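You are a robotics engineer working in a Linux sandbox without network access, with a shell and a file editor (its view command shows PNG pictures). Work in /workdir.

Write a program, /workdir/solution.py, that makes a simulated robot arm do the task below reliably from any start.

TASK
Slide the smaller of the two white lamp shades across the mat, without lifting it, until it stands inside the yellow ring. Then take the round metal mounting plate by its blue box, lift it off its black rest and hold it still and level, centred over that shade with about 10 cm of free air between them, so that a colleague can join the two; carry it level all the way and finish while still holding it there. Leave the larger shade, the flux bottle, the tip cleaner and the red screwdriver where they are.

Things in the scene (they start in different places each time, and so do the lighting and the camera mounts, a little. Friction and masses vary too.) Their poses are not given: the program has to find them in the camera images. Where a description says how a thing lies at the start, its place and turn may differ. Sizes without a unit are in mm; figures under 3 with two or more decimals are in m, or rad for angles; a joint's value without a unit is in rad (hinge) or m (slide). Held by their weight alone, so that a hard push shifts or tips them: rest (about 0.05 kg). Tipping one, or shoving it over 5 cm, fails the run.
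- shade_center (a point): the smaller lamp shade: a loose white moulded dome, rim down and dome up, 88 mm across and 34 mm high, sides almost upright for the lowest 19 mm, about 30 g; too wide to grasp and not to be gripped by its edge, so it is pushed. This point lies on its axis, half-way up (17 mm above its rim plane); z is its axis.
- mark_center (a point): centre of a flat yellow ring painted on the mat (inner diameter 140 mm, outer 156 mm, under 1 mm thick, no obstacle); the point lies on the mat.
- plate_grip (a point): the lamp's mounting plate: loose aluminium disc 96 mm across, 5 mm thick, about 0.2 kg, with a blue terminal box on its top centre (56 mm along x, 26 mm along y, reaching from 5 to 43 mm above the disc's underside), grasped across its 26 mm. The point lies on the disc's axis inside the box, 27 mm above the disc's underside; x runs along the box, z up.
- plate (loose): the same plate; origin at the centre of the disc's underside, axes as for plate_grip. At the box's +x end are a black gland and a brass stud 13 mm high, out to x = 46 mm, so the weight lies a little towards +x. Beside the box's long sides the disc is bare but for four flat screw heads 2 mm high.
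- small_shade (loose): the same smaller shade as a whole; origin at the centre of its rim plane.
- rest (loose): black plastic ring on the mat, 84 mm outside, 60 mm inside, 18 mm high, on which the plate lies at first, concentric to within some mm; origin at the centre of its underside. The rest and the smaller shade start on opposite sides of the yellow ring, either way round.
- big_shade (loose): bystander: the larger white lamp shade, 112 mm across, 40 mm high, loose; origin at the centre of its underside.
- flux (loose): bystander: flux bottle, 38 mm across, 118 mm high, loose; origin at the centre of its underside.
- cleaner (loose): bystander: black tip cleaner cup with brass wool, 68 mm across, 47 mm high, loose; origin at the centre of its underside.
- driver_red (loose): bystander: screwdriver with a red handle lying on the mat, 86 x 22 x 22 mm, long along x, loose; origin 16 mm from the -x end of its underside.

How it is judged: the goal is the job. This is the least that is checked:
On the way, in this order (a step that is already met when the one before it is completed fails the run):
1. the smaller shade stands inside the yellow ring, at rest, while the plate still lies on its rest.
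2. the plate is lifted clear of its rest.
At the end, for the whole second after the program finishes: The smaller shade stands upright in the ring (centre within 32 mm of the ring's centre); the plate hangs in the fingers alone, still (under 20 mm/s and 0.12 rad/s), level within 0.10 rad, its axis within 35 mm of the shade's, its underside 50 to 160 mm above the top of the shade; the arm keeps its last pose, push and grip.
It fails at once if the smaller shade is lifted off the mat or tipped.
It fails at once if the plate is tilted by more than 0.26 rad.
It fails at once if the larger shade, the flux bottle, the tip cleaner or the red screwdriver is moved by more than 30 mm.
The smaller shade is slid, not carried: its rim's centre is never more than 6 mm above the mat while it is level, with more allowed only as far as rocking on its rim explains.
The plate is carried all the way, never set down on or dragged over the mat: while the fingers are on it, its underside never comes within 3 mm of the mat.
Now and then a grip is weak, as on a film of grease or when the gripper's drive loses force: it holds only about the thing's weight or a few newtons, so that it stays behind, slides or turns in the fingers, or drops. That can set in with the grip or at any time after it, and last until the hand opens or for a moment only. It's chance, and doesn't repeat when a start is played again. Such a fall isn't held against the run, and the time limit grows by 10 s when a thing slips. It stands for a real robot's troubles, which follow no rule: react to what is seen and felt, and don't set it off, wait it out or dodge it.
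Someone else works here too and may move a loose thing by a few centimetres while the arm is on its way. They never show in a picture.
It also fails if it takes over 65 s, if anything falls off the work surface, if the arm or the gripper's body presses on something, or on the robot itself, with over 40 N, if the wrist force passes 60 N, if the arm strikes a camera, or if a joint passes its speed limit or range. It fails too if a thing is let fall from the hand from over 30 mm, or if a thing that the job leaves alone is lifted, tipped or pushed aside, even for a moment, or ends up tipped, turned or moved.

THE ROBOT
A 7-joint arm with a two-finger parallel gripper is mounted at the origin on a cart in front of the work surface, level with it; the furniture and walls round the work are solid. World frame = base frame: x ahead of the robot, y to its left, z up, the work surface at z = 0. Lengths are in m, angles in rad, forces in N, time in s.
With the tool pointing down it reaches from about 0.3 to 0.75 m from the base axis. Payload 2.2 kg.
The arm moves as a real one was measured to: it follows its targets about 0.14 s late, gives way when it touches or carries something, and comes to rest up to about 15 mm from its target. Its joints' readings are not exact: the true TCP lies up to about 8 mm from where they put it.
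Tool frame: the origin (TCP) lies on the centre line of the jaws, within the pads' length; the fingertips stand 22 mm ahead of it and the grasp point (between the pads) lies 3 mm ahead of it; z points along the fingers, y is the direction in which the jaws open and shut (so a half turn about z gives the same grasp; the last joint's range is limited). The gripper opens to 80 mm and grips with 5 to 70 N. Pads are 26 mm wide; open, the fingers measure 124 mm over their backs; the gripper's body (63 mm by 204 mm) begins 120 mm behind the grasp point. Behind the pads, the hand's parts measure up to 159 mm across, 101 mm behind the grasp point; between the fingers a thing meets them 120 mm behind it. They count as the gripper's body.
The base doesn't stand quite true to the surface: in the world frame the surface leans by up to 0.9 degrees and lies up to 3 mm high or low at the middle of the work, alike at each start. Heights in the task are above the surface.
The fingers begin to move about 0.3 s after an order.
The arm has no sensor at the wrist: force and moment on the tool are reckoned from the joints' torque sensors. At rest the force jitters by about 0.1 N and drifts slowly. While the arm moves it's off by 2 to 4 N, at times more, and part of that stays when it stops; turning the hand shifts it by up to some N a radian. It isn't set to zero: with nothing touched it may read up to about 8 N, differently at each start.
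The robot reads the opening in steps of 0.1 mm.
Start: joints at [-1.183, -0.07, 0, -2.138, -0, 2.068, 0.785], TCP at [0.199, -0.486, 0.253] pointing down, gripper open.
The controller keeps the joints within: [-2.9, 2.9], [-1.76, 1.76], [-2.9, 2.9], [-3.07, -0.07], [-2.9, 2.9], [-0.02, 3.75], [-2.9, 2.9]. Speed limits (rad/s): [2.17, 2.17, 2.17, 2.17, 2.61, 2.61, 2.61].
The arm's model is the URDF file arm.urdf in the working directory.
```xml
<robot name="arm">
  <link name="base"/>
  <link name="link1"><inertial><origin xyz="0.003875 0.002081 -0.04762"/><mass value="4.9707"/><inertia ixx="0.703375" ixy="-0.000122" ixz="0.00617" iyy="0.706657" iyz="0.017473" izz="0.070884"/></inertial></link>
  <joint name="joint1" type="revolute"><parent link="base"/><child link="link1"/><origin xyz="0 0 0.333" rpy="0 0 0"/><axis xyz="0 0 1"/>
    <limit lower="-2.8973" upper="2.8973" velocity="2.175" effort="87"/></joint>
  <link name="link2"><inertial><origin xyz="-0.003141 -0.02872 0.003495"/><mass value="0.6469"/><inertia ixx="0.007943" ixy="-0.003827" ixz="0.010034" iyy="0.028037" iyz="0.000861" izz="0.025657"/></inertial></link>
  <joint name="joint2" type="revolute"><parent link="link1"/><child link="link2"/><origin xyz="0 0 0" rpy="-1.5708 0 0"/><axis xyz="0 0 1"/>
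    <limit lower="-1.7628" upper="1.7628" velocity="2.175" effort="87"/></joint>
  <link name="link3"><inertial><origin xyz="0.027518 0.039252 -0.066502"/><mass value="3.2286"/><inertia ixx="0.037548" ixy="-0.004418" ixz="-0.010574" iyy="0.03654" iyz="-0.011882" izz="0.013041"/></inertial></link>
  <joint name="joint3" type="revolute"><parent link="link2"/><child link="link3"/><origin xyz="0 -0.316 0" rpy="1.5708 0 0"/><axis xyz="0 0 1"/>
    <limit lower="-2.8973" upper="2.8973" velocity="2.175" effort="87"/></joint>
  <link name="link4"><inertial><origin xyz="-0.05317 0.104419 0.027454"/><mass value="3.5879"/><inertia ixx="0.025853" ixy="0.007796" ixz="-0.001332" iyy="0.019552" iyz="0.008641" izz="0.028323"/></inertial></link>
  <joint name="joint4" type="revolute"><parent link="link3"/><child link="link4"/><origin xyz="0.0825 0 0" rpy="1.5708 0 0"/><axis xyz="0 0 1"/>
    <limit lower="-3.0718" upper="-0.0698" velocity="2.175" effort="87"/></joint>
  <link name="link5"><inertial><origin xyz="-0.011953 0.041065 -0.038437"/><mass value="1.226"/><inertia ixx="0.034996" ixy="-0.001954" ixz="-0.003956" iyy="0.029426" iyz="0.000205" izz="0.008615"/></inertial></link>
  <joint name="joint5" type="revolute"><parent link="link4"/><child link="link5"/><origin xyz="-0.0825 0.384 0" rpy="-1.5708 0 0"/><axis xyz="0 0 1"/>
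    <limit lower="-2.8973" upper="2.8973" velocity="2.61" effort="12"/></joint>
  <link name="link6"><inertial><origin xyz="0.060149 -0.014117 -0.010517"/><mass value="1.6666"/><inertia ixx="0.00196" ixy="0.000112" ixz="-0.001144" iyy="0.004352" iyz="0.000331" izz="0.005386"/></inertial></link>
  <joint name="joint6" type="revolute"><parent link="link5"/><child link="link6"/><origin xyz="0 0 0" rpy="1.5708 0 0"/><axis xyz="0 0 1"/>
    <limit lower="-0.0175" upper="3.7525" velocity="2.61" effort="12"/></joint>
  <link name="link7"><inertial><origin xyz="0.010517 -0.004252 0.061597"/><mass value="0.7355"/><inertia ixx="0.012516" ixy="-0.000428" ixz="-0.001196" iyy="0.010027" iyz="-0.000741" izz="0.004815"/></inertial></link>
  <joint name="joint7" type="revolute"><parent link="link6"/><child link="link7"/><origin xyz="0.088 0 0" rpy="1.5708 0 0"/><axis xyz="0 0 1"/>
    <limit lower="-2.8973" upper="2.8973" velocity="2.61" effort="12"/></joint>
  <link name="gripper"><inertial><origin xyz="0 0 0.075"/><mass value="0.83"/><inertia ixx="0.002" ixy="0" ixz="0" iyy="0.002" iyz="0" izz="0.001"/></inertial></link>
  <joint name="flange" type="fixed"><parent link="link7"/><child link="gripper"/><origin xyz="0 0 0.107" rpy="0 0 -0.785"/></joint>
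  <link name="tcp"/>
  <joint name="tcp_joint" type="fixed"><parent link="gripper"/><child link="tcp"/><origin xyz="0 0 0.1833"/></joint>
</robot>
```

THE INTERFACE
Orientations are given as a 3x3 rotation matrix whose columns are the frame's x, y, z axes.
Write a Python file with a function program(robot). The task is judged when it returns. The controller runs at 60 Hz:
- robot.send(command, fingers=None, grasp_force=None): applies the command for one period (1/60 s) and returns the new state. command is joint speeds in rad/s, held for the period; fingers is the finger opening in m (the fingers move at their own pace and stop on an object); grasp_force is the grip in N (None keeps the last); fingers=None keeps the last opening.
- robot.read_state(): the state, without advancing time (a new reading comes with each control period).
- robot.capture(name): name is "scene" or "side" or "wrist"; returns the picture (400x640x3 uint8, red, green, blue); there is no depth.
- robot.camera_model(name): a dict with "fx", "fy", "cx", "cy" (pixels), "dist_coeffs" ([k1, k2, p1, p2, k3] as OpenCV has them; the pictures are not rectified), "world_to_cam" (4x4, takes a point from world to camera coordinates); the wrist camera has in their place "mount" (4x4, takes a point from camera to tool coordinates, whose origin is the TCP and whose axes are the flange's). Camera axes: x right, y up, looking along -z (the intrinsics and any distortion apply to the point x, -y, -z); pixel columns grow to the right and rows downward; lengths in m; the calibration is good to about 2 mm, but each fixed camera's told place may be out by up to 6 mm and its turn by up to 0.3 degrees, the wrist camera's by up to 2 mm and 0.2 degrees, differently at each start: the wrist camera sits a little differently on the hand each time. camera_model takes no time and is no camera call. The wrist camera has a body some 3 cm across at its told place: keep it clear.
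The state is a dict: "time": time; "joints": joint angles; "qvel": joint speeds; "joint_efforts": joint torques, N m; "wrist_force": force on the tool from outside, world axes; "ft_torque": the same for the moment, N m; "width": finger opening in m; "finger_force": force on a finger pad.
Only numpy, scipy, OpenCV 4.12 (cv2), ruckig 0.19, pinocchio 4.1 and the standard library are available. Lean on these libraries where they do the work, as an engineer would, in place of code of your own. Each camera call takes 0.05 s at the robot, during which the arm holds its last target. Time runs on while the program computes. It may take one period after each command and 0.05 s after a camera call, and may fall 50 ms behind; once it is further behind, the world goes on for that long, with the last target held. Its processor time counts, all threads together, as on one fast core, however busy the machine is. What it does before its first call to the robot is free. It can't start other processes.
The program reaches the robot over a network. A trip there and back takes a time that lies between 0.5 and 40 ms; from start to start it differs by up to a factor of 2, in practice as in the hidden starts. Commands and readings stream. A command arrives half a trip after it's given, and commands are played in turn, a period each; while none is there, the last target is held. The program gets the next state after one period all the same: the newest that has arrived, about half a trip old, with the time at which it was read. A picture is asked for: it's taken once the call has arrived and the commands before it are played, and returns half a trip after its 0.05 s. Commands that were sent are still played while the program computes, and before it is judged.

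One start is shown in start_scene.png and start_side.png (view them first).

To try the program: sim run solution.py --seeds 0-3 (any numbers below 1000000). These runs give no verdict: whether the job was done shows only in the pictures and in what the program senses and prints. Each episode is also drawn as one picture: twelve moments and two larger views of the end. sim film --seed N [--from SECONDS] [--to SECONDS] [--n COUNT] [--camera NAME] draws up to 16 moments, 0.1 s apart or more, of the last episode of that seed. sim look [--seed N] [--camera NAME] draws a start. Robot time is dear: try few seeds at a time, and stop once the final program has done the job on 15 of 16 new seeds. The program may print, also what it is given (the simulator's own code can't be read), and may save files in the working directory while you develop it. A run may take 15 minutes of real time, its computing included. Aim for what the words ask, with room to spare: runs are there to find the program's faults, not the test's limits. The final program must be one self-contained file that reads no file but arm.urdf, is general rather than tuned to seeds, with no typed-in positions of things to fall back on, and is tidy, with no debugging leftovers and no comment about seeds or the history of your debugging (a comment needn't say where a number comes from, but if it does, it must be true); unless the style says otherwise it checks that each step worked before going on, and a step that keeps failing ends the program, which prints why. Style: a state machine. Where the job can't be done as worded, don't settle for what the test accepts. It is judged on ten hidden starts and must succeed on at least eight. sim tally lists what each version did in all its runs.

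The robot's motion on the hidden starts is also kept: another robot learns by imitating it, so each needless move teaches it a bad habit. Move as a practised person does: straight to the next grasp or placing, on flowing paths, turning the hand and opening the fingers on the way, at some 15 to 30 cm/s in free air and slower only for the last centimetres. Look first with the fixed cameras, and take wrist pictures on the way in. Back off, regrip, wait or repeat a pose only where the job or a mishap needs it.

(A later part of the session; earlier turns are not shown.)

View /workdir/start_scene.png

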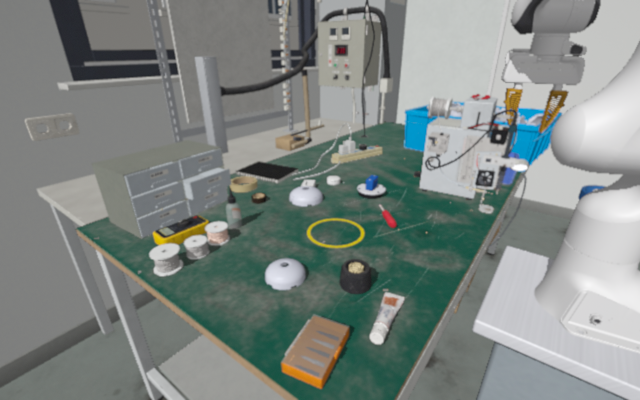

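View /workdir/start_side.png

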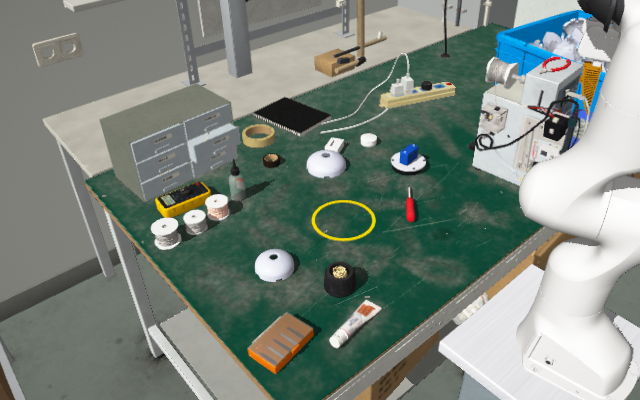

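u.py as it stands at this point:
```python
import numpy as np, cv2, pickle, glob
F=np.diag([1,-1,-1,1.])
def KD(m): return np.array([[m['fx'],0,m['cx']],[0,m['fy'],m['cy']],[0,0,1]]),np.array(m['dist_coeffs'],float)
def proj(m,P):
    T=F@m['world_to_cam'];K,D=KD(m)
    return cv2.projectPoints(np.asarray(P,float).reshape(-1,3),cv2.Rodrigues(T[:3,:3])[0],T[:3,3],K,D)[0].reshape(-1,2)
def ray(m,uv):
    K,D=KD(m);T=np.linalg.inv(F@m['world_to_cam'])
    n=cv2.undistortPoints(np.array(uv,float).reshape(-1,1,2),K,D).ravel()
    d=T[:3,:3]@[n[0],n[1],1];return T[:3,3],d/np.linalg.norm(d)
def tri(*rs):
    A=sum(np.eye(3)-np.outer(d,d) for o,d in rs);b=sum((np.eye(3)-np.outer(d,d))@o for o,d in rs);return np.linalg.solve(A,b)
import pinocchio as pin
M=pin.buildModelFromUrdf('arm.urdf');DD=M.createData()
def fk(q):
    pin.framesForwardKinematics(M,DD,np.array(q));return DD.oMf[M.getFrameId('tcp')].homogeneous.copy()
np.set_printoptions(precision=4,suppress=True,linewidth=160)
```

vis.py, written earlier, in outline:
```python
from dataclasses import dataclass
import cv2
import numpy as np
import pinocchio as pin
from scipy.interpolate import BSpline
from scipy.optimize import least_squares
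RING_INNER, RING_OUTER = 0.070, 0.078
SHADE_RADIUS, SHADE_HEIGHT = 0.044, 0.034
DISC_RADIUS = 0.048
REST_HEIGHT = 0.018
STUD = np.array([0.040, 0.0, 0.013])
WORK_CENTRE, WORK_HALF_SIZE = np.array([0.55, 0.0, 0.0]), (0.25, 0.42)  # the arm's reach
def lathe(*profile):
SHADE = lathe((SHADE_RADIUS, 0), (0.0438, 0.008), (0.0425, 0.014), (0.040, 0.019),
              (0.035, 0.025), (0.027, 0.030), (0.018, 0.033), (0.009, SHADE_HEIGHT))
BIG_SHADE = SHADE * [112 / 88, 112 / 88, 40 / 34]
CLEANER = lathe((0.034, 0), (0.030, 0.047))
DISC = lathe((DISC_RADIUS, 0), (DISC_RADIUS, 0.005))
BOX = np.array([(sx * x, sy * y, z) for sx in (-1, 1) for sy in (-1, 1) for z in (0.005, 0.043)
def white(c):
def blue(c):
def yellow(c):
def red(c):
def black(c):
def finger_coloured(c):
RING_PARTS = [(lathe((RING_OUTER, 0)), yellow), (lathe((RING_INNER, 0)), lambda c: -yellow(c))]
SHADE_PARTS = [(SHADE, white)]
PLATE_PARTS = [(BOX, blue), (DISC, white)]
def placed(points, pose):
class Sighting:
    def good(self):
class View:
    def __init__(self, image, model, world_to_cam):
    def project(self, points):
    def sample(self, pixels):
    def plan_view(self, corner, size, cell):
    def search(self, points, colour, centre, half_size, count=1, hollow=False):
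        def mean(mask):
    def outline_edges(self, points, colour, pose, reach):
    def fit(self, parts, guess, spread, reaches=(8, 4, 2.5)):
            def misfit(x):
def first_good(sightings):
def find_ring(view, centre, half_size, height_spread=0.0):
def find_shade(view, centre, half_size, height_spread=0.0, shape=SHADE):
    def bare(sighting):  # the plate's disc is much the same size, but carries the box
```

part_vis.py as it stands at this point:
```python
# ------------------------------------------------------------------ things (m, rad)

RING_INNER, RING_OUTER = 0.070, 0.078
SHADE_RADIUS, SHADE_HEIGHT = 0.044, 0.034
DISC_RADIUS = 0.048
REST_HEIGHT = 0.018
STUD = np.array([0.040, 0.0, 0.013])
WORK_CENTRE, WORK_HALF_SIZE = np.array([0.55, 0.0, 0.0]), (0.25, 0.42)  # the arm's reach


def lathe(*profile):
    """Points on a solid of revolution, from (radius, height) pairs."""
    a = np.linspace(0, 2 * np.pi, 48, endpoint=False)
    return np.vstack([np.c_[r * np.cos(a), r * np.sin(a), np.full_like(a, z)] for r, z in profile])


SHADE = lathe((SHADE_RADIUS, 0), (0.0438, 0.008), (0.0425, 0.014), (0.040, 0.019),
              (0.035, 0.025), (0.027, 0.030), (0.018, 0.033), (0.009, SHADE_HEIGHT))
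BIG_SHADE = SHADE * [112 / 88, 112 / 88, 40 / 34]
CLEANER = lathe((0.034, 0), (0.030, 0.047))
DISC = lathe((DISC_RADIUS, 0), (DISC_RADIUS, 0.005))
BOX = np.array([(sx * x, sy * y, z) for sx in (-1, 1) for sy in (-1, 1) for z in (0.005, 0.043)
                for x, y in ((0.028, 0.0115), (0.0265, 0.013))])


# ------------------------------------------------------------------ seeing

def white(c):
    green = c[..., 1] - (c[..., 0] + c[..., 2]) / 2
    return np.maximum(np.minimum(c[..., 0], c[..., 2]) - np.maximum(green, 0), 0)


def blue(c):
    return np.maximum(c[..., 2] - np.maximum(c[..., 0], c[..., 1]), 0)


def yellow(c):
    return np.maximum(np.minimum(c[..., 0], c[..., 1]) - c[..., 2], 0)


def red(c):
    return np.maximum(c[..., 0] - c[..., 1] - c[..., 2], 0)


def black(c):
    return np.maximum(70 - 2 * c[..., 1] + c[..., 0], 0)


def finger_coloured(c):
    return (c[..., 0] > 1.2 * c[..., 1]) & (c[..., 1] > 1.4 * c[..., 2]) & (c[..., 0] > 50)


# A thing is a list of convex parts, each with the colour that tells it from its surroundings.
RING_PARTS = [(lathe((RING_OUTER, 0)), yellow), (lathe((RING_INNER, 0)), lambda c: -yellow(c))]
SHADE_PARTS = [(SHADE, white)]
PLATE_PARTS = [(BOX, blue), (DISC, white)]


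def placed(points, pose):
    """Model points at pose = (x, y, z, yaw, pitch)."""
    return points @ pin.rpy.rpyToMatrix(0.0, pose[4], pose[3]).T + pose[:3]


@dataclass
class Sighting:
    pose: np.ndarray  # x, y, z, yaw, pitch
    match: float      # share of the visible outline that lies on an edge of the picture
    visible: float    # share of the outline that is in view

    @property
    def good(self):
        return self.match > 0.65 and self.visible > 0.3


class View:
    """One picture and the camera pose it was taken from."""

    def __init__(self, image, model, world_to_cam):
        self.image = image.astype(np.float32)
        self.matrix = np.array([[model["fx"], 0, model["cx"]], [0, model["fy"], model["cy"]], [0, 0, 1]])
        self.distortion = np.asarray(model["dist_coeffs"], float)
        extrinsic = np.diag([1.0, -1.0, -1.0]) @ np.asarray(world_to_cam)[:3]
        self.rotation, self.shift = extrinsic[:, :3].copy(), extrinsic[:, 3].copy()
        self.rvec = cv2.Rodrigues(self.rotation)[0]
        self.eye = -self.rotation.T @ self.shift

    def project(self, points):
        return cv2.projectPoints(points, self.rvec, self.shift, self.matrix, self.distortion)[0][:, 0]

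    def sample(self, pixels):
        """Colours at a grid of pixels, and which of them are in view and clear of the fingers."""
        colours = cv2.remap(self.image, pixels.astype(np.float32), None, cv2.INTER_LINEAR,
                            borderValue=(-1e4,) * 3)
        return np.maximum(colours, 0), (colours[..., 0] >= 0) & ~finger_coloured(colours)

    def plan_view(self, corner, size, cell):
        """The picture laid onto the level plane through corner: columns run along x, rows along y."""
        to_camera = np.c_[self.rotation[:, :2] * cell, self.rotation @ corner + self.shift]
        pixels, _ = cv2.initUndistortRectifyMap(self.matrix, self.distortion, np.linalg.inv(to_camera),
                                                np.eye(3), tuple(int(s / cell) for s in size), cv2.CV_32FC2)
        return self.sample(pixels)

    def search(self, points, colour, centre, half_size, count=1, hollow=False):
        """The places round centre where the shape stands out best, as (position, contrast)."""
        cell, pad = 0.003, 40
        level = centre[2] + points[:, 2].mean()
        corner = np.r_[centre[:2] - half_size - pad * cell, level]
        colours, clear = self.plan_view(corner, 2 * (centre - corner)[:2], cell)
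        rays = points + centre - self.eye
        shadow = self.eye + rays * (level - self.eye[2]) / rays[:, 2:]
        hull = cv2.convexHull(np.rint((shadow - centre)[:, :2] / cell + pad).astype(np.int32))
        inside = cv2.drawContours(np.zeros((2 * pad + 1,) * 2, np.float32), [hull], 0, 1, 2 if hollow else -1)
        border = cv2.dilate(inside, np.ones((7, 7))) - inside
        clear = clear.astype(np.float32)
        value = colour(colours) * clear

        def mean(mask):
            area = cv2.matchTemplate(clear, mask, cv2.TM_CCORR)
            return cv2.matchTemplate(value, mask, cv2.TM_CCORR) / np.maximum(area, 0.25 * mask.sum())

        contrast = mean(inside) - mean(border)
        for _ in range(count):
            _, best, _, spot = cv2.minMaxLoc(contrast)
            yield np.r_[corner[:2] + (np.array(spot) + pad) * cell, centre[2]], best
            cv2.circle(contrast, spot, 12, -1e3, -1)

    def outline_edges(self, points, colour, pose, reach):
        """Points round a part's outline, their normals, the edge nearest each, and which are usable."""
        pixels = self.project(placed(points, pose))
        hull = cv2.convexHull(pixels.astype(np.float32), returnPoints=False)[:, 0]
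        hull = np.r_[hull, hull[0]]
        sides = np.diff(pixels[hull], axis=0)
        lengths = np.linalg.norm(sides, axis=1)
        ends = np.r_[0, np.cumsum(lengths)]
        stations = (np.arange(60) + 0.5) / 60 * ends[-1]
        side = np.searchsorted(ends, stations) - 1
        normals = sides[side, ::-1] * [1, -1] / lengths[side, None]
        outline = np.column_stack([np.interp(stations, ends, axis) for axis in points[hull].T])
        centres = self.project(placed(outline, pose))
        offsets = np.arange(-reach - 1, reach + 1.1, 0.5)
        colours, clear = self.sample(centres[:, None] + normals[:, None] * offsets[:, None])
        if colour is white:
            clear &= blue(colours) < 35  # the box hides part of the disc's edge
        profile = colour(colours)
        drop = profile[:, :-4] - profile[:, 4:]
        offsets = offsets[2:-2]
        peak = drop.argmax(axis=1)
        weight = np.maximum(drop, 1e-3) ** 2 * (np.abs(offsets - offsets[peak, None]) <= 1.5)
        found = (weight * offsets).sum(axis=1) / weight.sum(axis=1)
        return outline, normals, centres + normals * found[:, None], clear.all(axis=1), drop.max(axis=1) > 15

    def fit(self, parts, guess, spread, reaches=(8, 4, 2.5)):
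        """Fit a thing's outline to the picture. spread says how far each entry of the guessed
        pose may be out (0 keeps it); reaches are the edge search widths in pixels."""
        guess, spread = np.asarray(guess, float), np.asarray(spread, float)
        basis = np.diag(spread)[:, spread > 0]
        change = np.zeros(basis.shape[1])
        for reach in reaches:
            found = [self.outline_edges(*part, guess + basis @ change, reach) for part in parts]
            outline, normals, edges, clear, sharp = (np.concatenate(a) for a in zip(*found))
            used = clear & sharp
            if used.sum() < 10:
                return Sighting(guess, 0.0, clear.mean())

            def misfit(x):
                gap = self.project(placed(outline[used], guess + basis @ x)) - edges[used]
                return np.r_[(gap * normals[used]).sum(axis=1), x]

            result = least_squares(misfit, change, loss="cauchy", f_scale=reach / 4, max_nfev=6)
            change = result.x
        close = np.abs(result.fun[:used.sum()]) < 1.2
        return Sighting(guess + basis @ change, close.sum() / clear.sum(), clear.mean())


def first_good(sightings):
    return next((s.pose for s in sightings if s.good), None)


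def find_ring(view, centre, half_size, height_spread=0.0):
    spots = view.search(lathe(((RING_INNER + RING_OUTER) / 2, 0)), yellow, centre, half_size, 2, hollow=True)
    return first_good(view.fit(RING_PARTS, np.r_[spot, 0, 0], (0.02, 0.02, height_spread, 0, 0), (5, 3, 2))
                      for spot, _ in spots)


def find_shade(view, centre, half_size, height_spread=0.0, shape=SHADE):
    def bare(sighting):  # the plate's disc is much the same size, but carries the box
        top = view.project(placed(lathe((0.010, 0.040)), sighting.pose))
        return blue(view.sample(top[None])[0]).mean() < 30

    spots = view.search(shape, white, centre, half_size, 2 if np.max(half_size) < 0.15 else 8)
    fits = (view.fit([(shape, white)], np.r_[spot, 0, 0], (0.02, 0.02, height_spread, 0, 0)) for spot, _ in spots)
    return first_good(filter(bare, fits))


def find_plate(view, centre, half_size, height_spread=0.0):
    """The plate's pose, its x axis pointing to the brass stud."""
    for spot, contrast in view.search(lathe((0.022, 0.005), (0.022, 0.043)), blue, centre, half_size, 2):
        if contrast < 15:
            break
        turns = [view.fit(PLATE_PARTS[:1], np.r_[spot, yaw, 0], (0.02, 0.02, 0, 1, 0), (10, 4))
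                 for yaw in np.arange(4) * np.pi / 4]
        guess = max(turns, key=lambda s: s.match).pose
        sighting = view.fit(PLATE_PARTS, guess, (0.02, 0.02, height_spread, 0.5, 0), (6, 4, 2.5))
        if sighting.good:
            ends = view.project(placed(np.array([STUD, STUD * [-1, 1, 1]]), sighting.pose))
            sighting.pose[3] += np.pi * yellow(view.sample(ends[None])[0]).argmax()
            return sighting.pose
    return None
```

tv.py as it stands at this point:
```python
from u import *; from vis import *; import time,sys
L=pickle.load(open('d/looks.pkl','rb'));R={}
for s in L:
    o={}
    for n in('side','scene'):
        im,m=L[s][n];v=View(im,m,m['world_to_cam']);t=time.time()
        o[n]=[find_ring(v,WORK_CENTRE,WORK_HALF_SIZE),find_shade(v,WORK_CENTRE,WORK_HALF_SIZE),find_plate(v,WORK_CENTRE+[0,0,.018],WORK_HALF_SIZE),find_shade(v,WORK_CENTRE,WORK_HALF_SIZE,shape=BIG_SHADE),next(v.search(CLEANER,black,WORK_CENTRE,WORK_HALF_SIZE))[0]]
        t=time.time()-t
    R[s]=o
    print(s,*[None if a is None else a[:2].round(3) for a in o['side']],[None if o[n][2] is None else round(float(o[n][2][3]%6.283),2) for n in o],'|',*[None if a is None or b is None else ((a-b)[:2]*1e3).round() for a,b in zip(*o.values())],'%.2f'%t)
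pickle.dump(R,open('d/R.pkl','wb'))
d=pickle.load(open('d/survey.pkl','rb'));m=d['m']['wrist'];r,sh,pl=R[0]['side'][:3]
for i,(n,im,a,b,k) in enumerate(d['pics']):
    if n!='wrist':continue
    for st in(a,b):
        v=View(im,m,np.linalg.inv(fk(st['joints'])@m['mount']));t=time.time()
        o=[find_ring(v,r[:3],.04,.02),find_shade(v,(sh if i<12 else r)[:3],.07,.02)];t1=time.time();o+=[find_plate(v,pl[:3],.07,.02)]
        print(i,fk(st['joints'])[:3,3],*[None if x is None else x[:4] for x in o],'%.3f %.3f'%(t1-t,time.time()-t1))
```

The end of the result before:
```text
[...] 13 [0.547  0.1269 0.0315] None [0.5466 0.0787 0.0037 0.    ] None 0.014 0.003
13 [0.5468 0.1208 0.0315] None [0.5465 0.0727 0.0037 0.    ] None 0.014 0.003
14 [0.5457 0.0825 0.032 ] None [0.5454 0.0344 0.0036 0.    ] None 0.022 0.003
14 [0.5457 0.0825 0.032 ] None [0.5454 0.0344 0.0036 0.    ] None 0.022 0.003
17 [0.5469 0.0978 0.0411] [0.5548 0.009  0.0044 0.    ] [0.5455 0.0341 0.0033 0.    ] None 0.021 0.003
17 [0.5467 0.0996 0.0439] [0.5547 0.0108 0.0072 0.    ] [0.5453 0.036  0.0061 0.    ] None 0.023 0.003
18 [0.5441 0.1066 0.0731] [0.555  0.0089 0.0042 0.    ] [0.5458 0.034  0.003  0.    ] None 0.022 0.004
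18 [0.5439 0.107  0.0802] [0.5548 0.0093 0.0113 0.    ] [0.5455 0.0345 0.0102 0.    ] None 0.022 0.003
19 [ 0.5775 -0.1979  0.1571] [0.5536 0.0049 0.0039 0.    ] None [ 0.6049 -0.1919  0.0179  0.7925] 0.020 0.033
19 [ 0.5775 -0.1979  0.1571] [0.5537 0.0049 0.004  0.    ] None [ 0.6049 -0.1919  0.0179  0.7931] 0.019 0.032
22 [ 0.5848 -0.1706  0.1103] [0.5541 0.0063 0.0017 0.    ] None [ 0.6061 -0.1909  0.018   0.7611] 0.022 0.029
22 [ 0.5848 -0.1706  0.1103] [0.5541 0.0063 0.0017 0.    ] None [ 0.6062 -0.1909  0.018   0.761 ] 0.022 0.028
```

```bash
cd /workdir; python3 - <<'E'
s=open('part_vis.py').read()
s=s.replace("return np.maximum(70 - 2 * c[..., 1] + c[..., 0], 0)","return np.maximum(90 - c[..., 1] - 3 * np.abs(c[..., 1] - c[..., 0]), 0)")
open('part_vis.py','w').write(s)
E
cat part_head.py part_vis.py > vis.py; cat > tv2.py <<'E'
from u import *; from vis import *
L=pickle.load(open('d/looks.pkl','rb'));R=pickle.load(open('d/R.pkl','rb'));ims=[]
def sd(p,a,b):
    t=np.clip((p-a)@(b-a)/((b-a)@(b-a)),0,1);return np.linalg.norm(a+t*(b-a)-p)
for s in L:
    im,m=L[s]['side'];v=View(im,m,m['world_to_cam']);r,sh,pl,bg,_=R[s]['side']
    if r is None:
        for sp,c in v.search(lathe((.074,0)),yellow,WORK_CENTRE,WORK_HALF_SIZE,2,True): print(sp,c,v.fit(RING_PARTS,np.r_[sp,0,0],(.02,.02,0,0,0),(5,3,2)))
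        r=R[s]['scene'][0]+[-.005,.014,0,0,0]
    cl,c=next(v.search(CLEANER,black,WORK_CENTRE,WORK_HALF_SIZE));dr,c2=next(v.search(lathe((.012,0),(.012,.022)),red,WORK_CENTRE,WORK_HALF_SIZE))
    g=[sd(cl[:2],sh[:2],r[:2])-.078,sd(bg[:2],sh[:2],r[:2])-.1,sd(pl[:2],sh[:2],r[:2])-.092]
    print(s,cl[:2],round(c),dr[:2],round(c2),(np.array(g)*1e3).round())
    co=np.array([.28,-.38,.01]);p=v.plan_view(co,(.52,.86),.002)[0].astype('u1')[...,::-1].copy()
    px=lambda a:tuple(((a[:2]-co[:2])/.002).astype(int).tolist())
    u=(r-sh)[:2];u/=np.linalg.norm(u);n=np.array([-u[1],u[0]])*.044
    for k in(-1,1):cv2.line(p,px(sh[:2]+k*n-u*.09),px(r[:2]+k*n),(255,255,0))
    cv2.circle(p,px(r),22,(255,255,0));cv2.circle(p,px(cl),17,(255,0,255));cv2.circle(p,px(dr),5,(255,0,255));cv2.putText(p,str(s),(100,20),0,.7,(0,0,255),2);ims.append(p)
for k in(0,1):cv2.imwrite(['m.png','m2.png'][k],np.vstack([np.hstack((ims+ims)[i:i+8]) for i in range(32*k,32*k+32,8)]))
E
python3 tv2.py
```

View /workdir/m.png

View /workdir/m2.png

```text
0 [0.426 0.195] 33 [ 0.396 -0.039] 77 [ 39. 104. 108.]
1 [0.42  0.213] 34 [ 0.459 -0.081] 83 [ 43. 139. 197.]
2 [0.432 0.165] 32 [ 0.36  -0.108] 82 [ 58. 131.  30.]
3 [0.405 0.15 ] 35 [ 0.393 -0.063] 78 [ 60. 134. 117.]
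4 [0.396 0.219] 29 [ 0.393 -0.111] 68 [ 82. 112. 189.]
5 [0.438 0.165] 34 [0.312 0.027] 86 [72. 98. 31.]
6 [0.435 0.168] 38 [ 0.393 -0.06 ] 78 [ 92.  85. 201.]
7 [0.378 0.144] 26 [ 0.399 -0.069] 61 [ 28. 128.  80.]
8 [0.42  0.159] 22 [0.303 0.027] 75 [ 43. 145. 143.]
9 [0.375 0.162] 24 [ 0.426 -0.105] 68 [152.  94.  92.]
10 [0.405 0.222] 7 [ 0.405 -0.117] 70 [ 96.  92. 143.]
11 [0.378 0.162] 21 [ 0.354 -0.081] 70 [ 93. 121. 220.]
12 [0.408 0.168] 36 [ 0.435 -0.033] 69 [ -8. 173. 212.]
13 [0.423 0.177] 32 [ 0.408 -0.09 ] 79 [ 78.  76. 138.]
14 [0.369 0.129] 34 [ 0.381 -0.042] 66 [134.  32.  75.]
15 [0.417 0.162] 39 [ 0.423 -0.075] 79 [ 80.  68. 116.]
16 [0.375 0.174] 37 [ 0.432 -0.108] 84 [ 30.  95. 204.]
17 [0.375 0.162] 36 [ 0.417 -0.072] 89 [157.  51.  61.]
18 [0.363 0.126] 32 [ 0.396 -0.129] 74 [ 94. 128.  47.]
[0.525 0.081 0.   ] 127.77359008789062 Sighting(pose=array([0.5253, 0.0821, 0.    , 0.    , 0.    ]), match=np.float64(1.0), visible=np.float64(0.16666666666666666))
[0.405 0.003 0.   ] 11.709394454956055 Sighting(pose=array([0.405, 0.003, 0.   , 0.   , 0.   ]), match=0.0, visible=np.float64(0.9166666666666666))
19 [0.363 0.153] 35 [ 0.396 -0.06 ] 74 [ 98.  36. 121.]
20 [0.402 0.189] 30 [ 0.387 -0.081] 45 [107.  38. 173.]
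21 [0.387 0.207] 33 [ 0.423 -0.027] 76 [148.  35. 257.]
22 [0.429 0.24 ] 25 [ 0.444 -0.012] 72 [163.  78. 230.]
23 [0.414 0.171] 26 [ 0.39  -0.003] 83 [ 55. 109. 148.]
24 [0.378 0.165] 39 [ 0.42  -0.075] 81 [ 41. 118. 155.]
[0.504 0.    0.   ] 73.0191650390625 Sighting(pose=array([0.504, 0.   , 0.   , 0.   , 0.   ]), match=0.0, visible=np.float64(0.15))
[ 0.63 -0.06  0.  ] 6.447016716003418 Sighting(pose=array([ 0.63, -0.06,  0.  ,  0.  ,  0.  ]), match=0.0, visible=np.float64(0.7916666666666666))
25 [0.387 0.201] 33 [ 0.384 -0.066] 73 [ 58. 147.   9.]
26 [0.336 0.135] 34 [ 0.453 -0.048] 76 [148.  88.  53.]
27 [0.441 0.168] 35 [ 0.351 -0.057] 70 [ 23.  78. 131.]
28 [0.447 0.189] 35 [ 0.381 -0.087] 72 [ 55. 100.  55.]
29 [0.393 0.222] 24 [ 0.345 -0.072] 75 [ 87. 157. 156.]
30 [0.414 0.243] 37 [ 0.384 -0.108] 73 [149. 141. 214.]
31 [0.42  0.156] 35 [ 0.402 -0.072] 77 [ 86.  77. 201.]
32 [0.45  0.162] 28 [ 0.405 -0.048] 68 [ 46.  63. 155.]
33 [0.411 0.177] 22 [ 0.369 -0.06 ] 60 [53. 99. 24.]
34 [0.441 0.141] 30 [ 0.375 -0.072] 70 [  4.  43. 229.]
35 [0.378 0.189] 30 [ 0.378 -0.024] 86 [127. 120.  43.]
36 [0.381 0.183] 29 [ 0.402 -0.066] 71 [ 61. 141. 198.]
37 [0.402 0.141] 25 [ 0.348 -0.078] 71 [ 63. 130.  98.]
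38 [0.387 0.156] 33 [ 0.438 -0.057] 78 [118.  59.  47.]
39 [0.396 0.216] 24 [ 0.414 -0.048] 67 [138.  60. 259.]
40 [0.408 0.15 ] 35 [ 0.396 -0.117] 78 [ 89. 107. 102.]
41 [0.429 0.192] 30 [ 0.432 -0.039] 70 [107.  57. 185.]
42 [0.372 0.138] 35 [ 0.393 -0.054] 81 [114.  64.  82.]
43 [0.396 0.129] 33 [ 0.399 -0.015] 86 [ 48. 110.  78.]
44 [0.405 0.228] 27 [ 0.441 -0.102] 66 [ 44. 155.  24.]
45 [0.339 0.153] 32 [ 0.399 -0.06 ] 88 [147. 106.  41.]
46 [0.396 0.183] 28 [ 0.387 -0.021] 69 [45. 57. 83.]
47 [0.453 0.207] 32 [ 0.429 -0.072] 79 [ 49. 104. 194.]
48 [0.381 0.186] 37 [ 0.45  -0.093] 83 [117.  74. 107.]
49 [0.429 0.207] 17 [ 0.378 -0.075] 62 [ 67. 104. 178.]
50 [0.408 0.219] 32 [ 0.372 -0.069] 86 [114.  69. 227.]
51 [0.384 0.192] 31 [ 0.438 -0.111] 86 [167.  63.  46.]
52 [0.369 0.249] 29 [ 0.378 -0.018] 94 [25. 98. 98.]
53 [0.42  0.198] 35 [ 0.453 -0.102] 80 [ 75.  45. 109.]
54 [0.426 0.228] 36 [ 0.342 -0.126] 80 [123. 139. 213.]
55 [0.417 0.171] 31 [ 0.45  -0.129] 68 [ 91.  73. 221.]
56 [0.417 0.177] 36 [ 0.396 -0.003] 74 [74. 75. 24.]
57 [0.375 0.156] 32 [ 0.405 -0.126] 82 [128.  15. 165.]
58 [0.429 0.192] 33 [ 0.408 -0.087] 78 [ 66.  90. 160.]
59 [0.351 0.105] 32 [ 0.459 -0.069] 80 [111.  83.   0.]
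```

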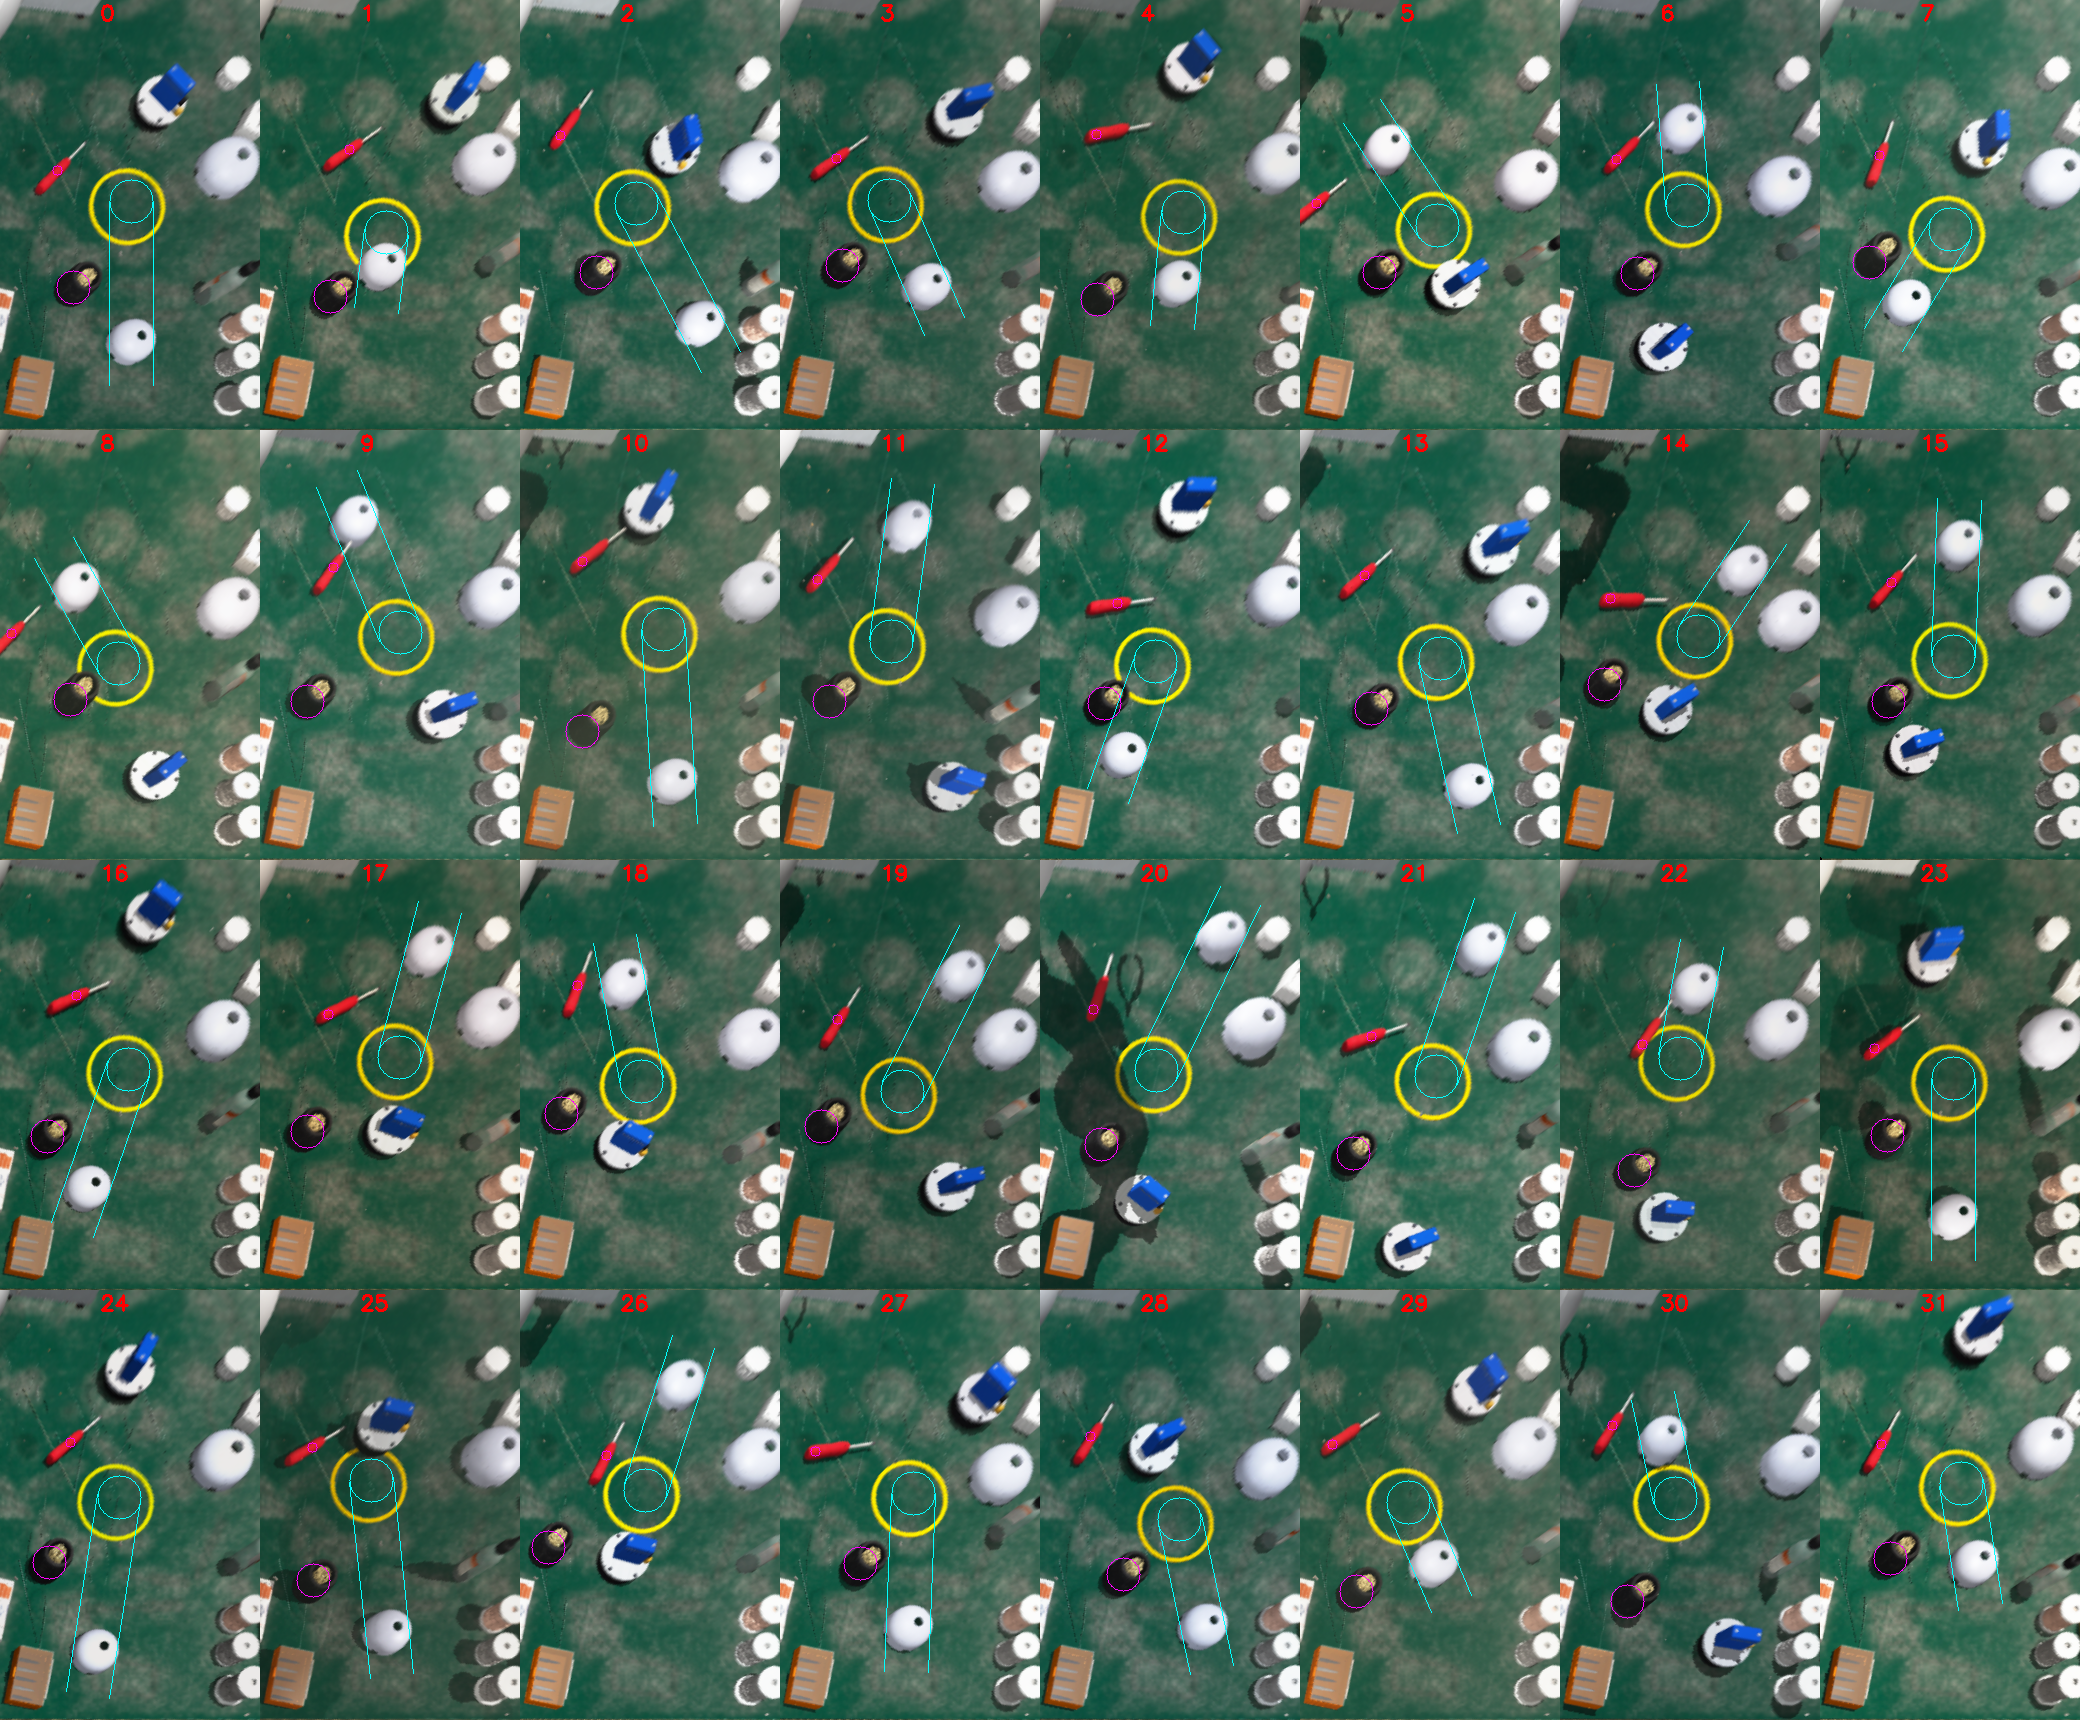

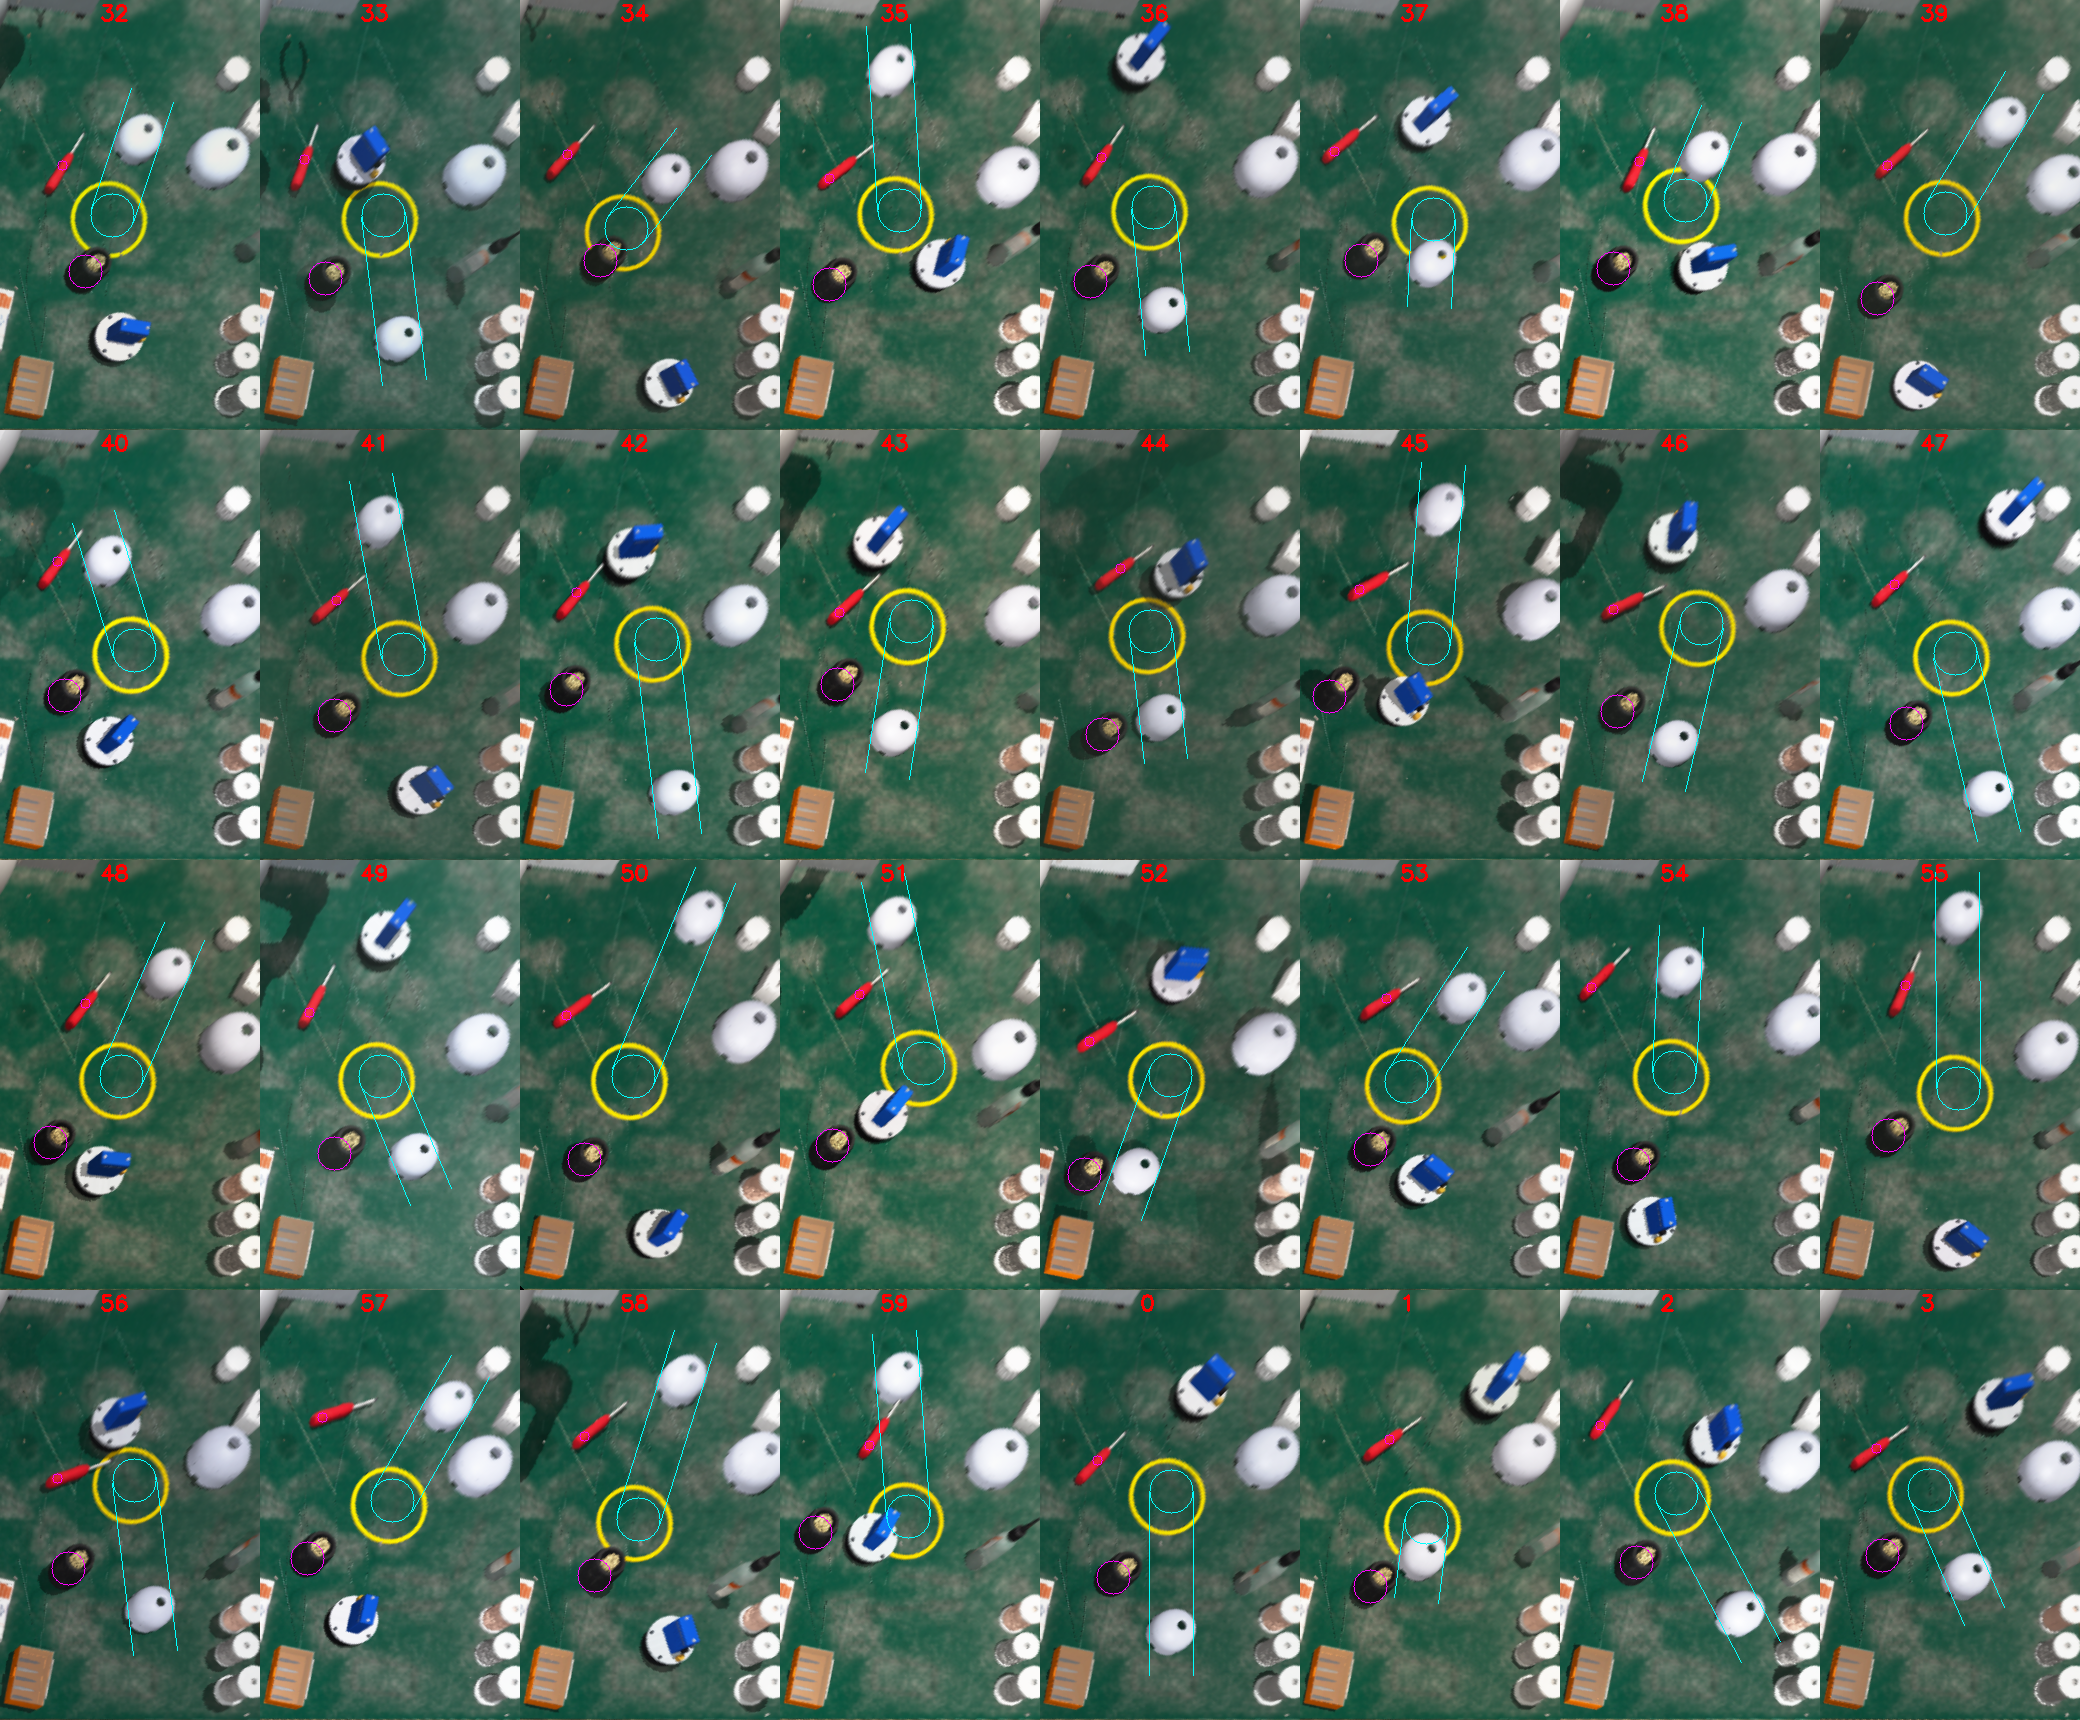

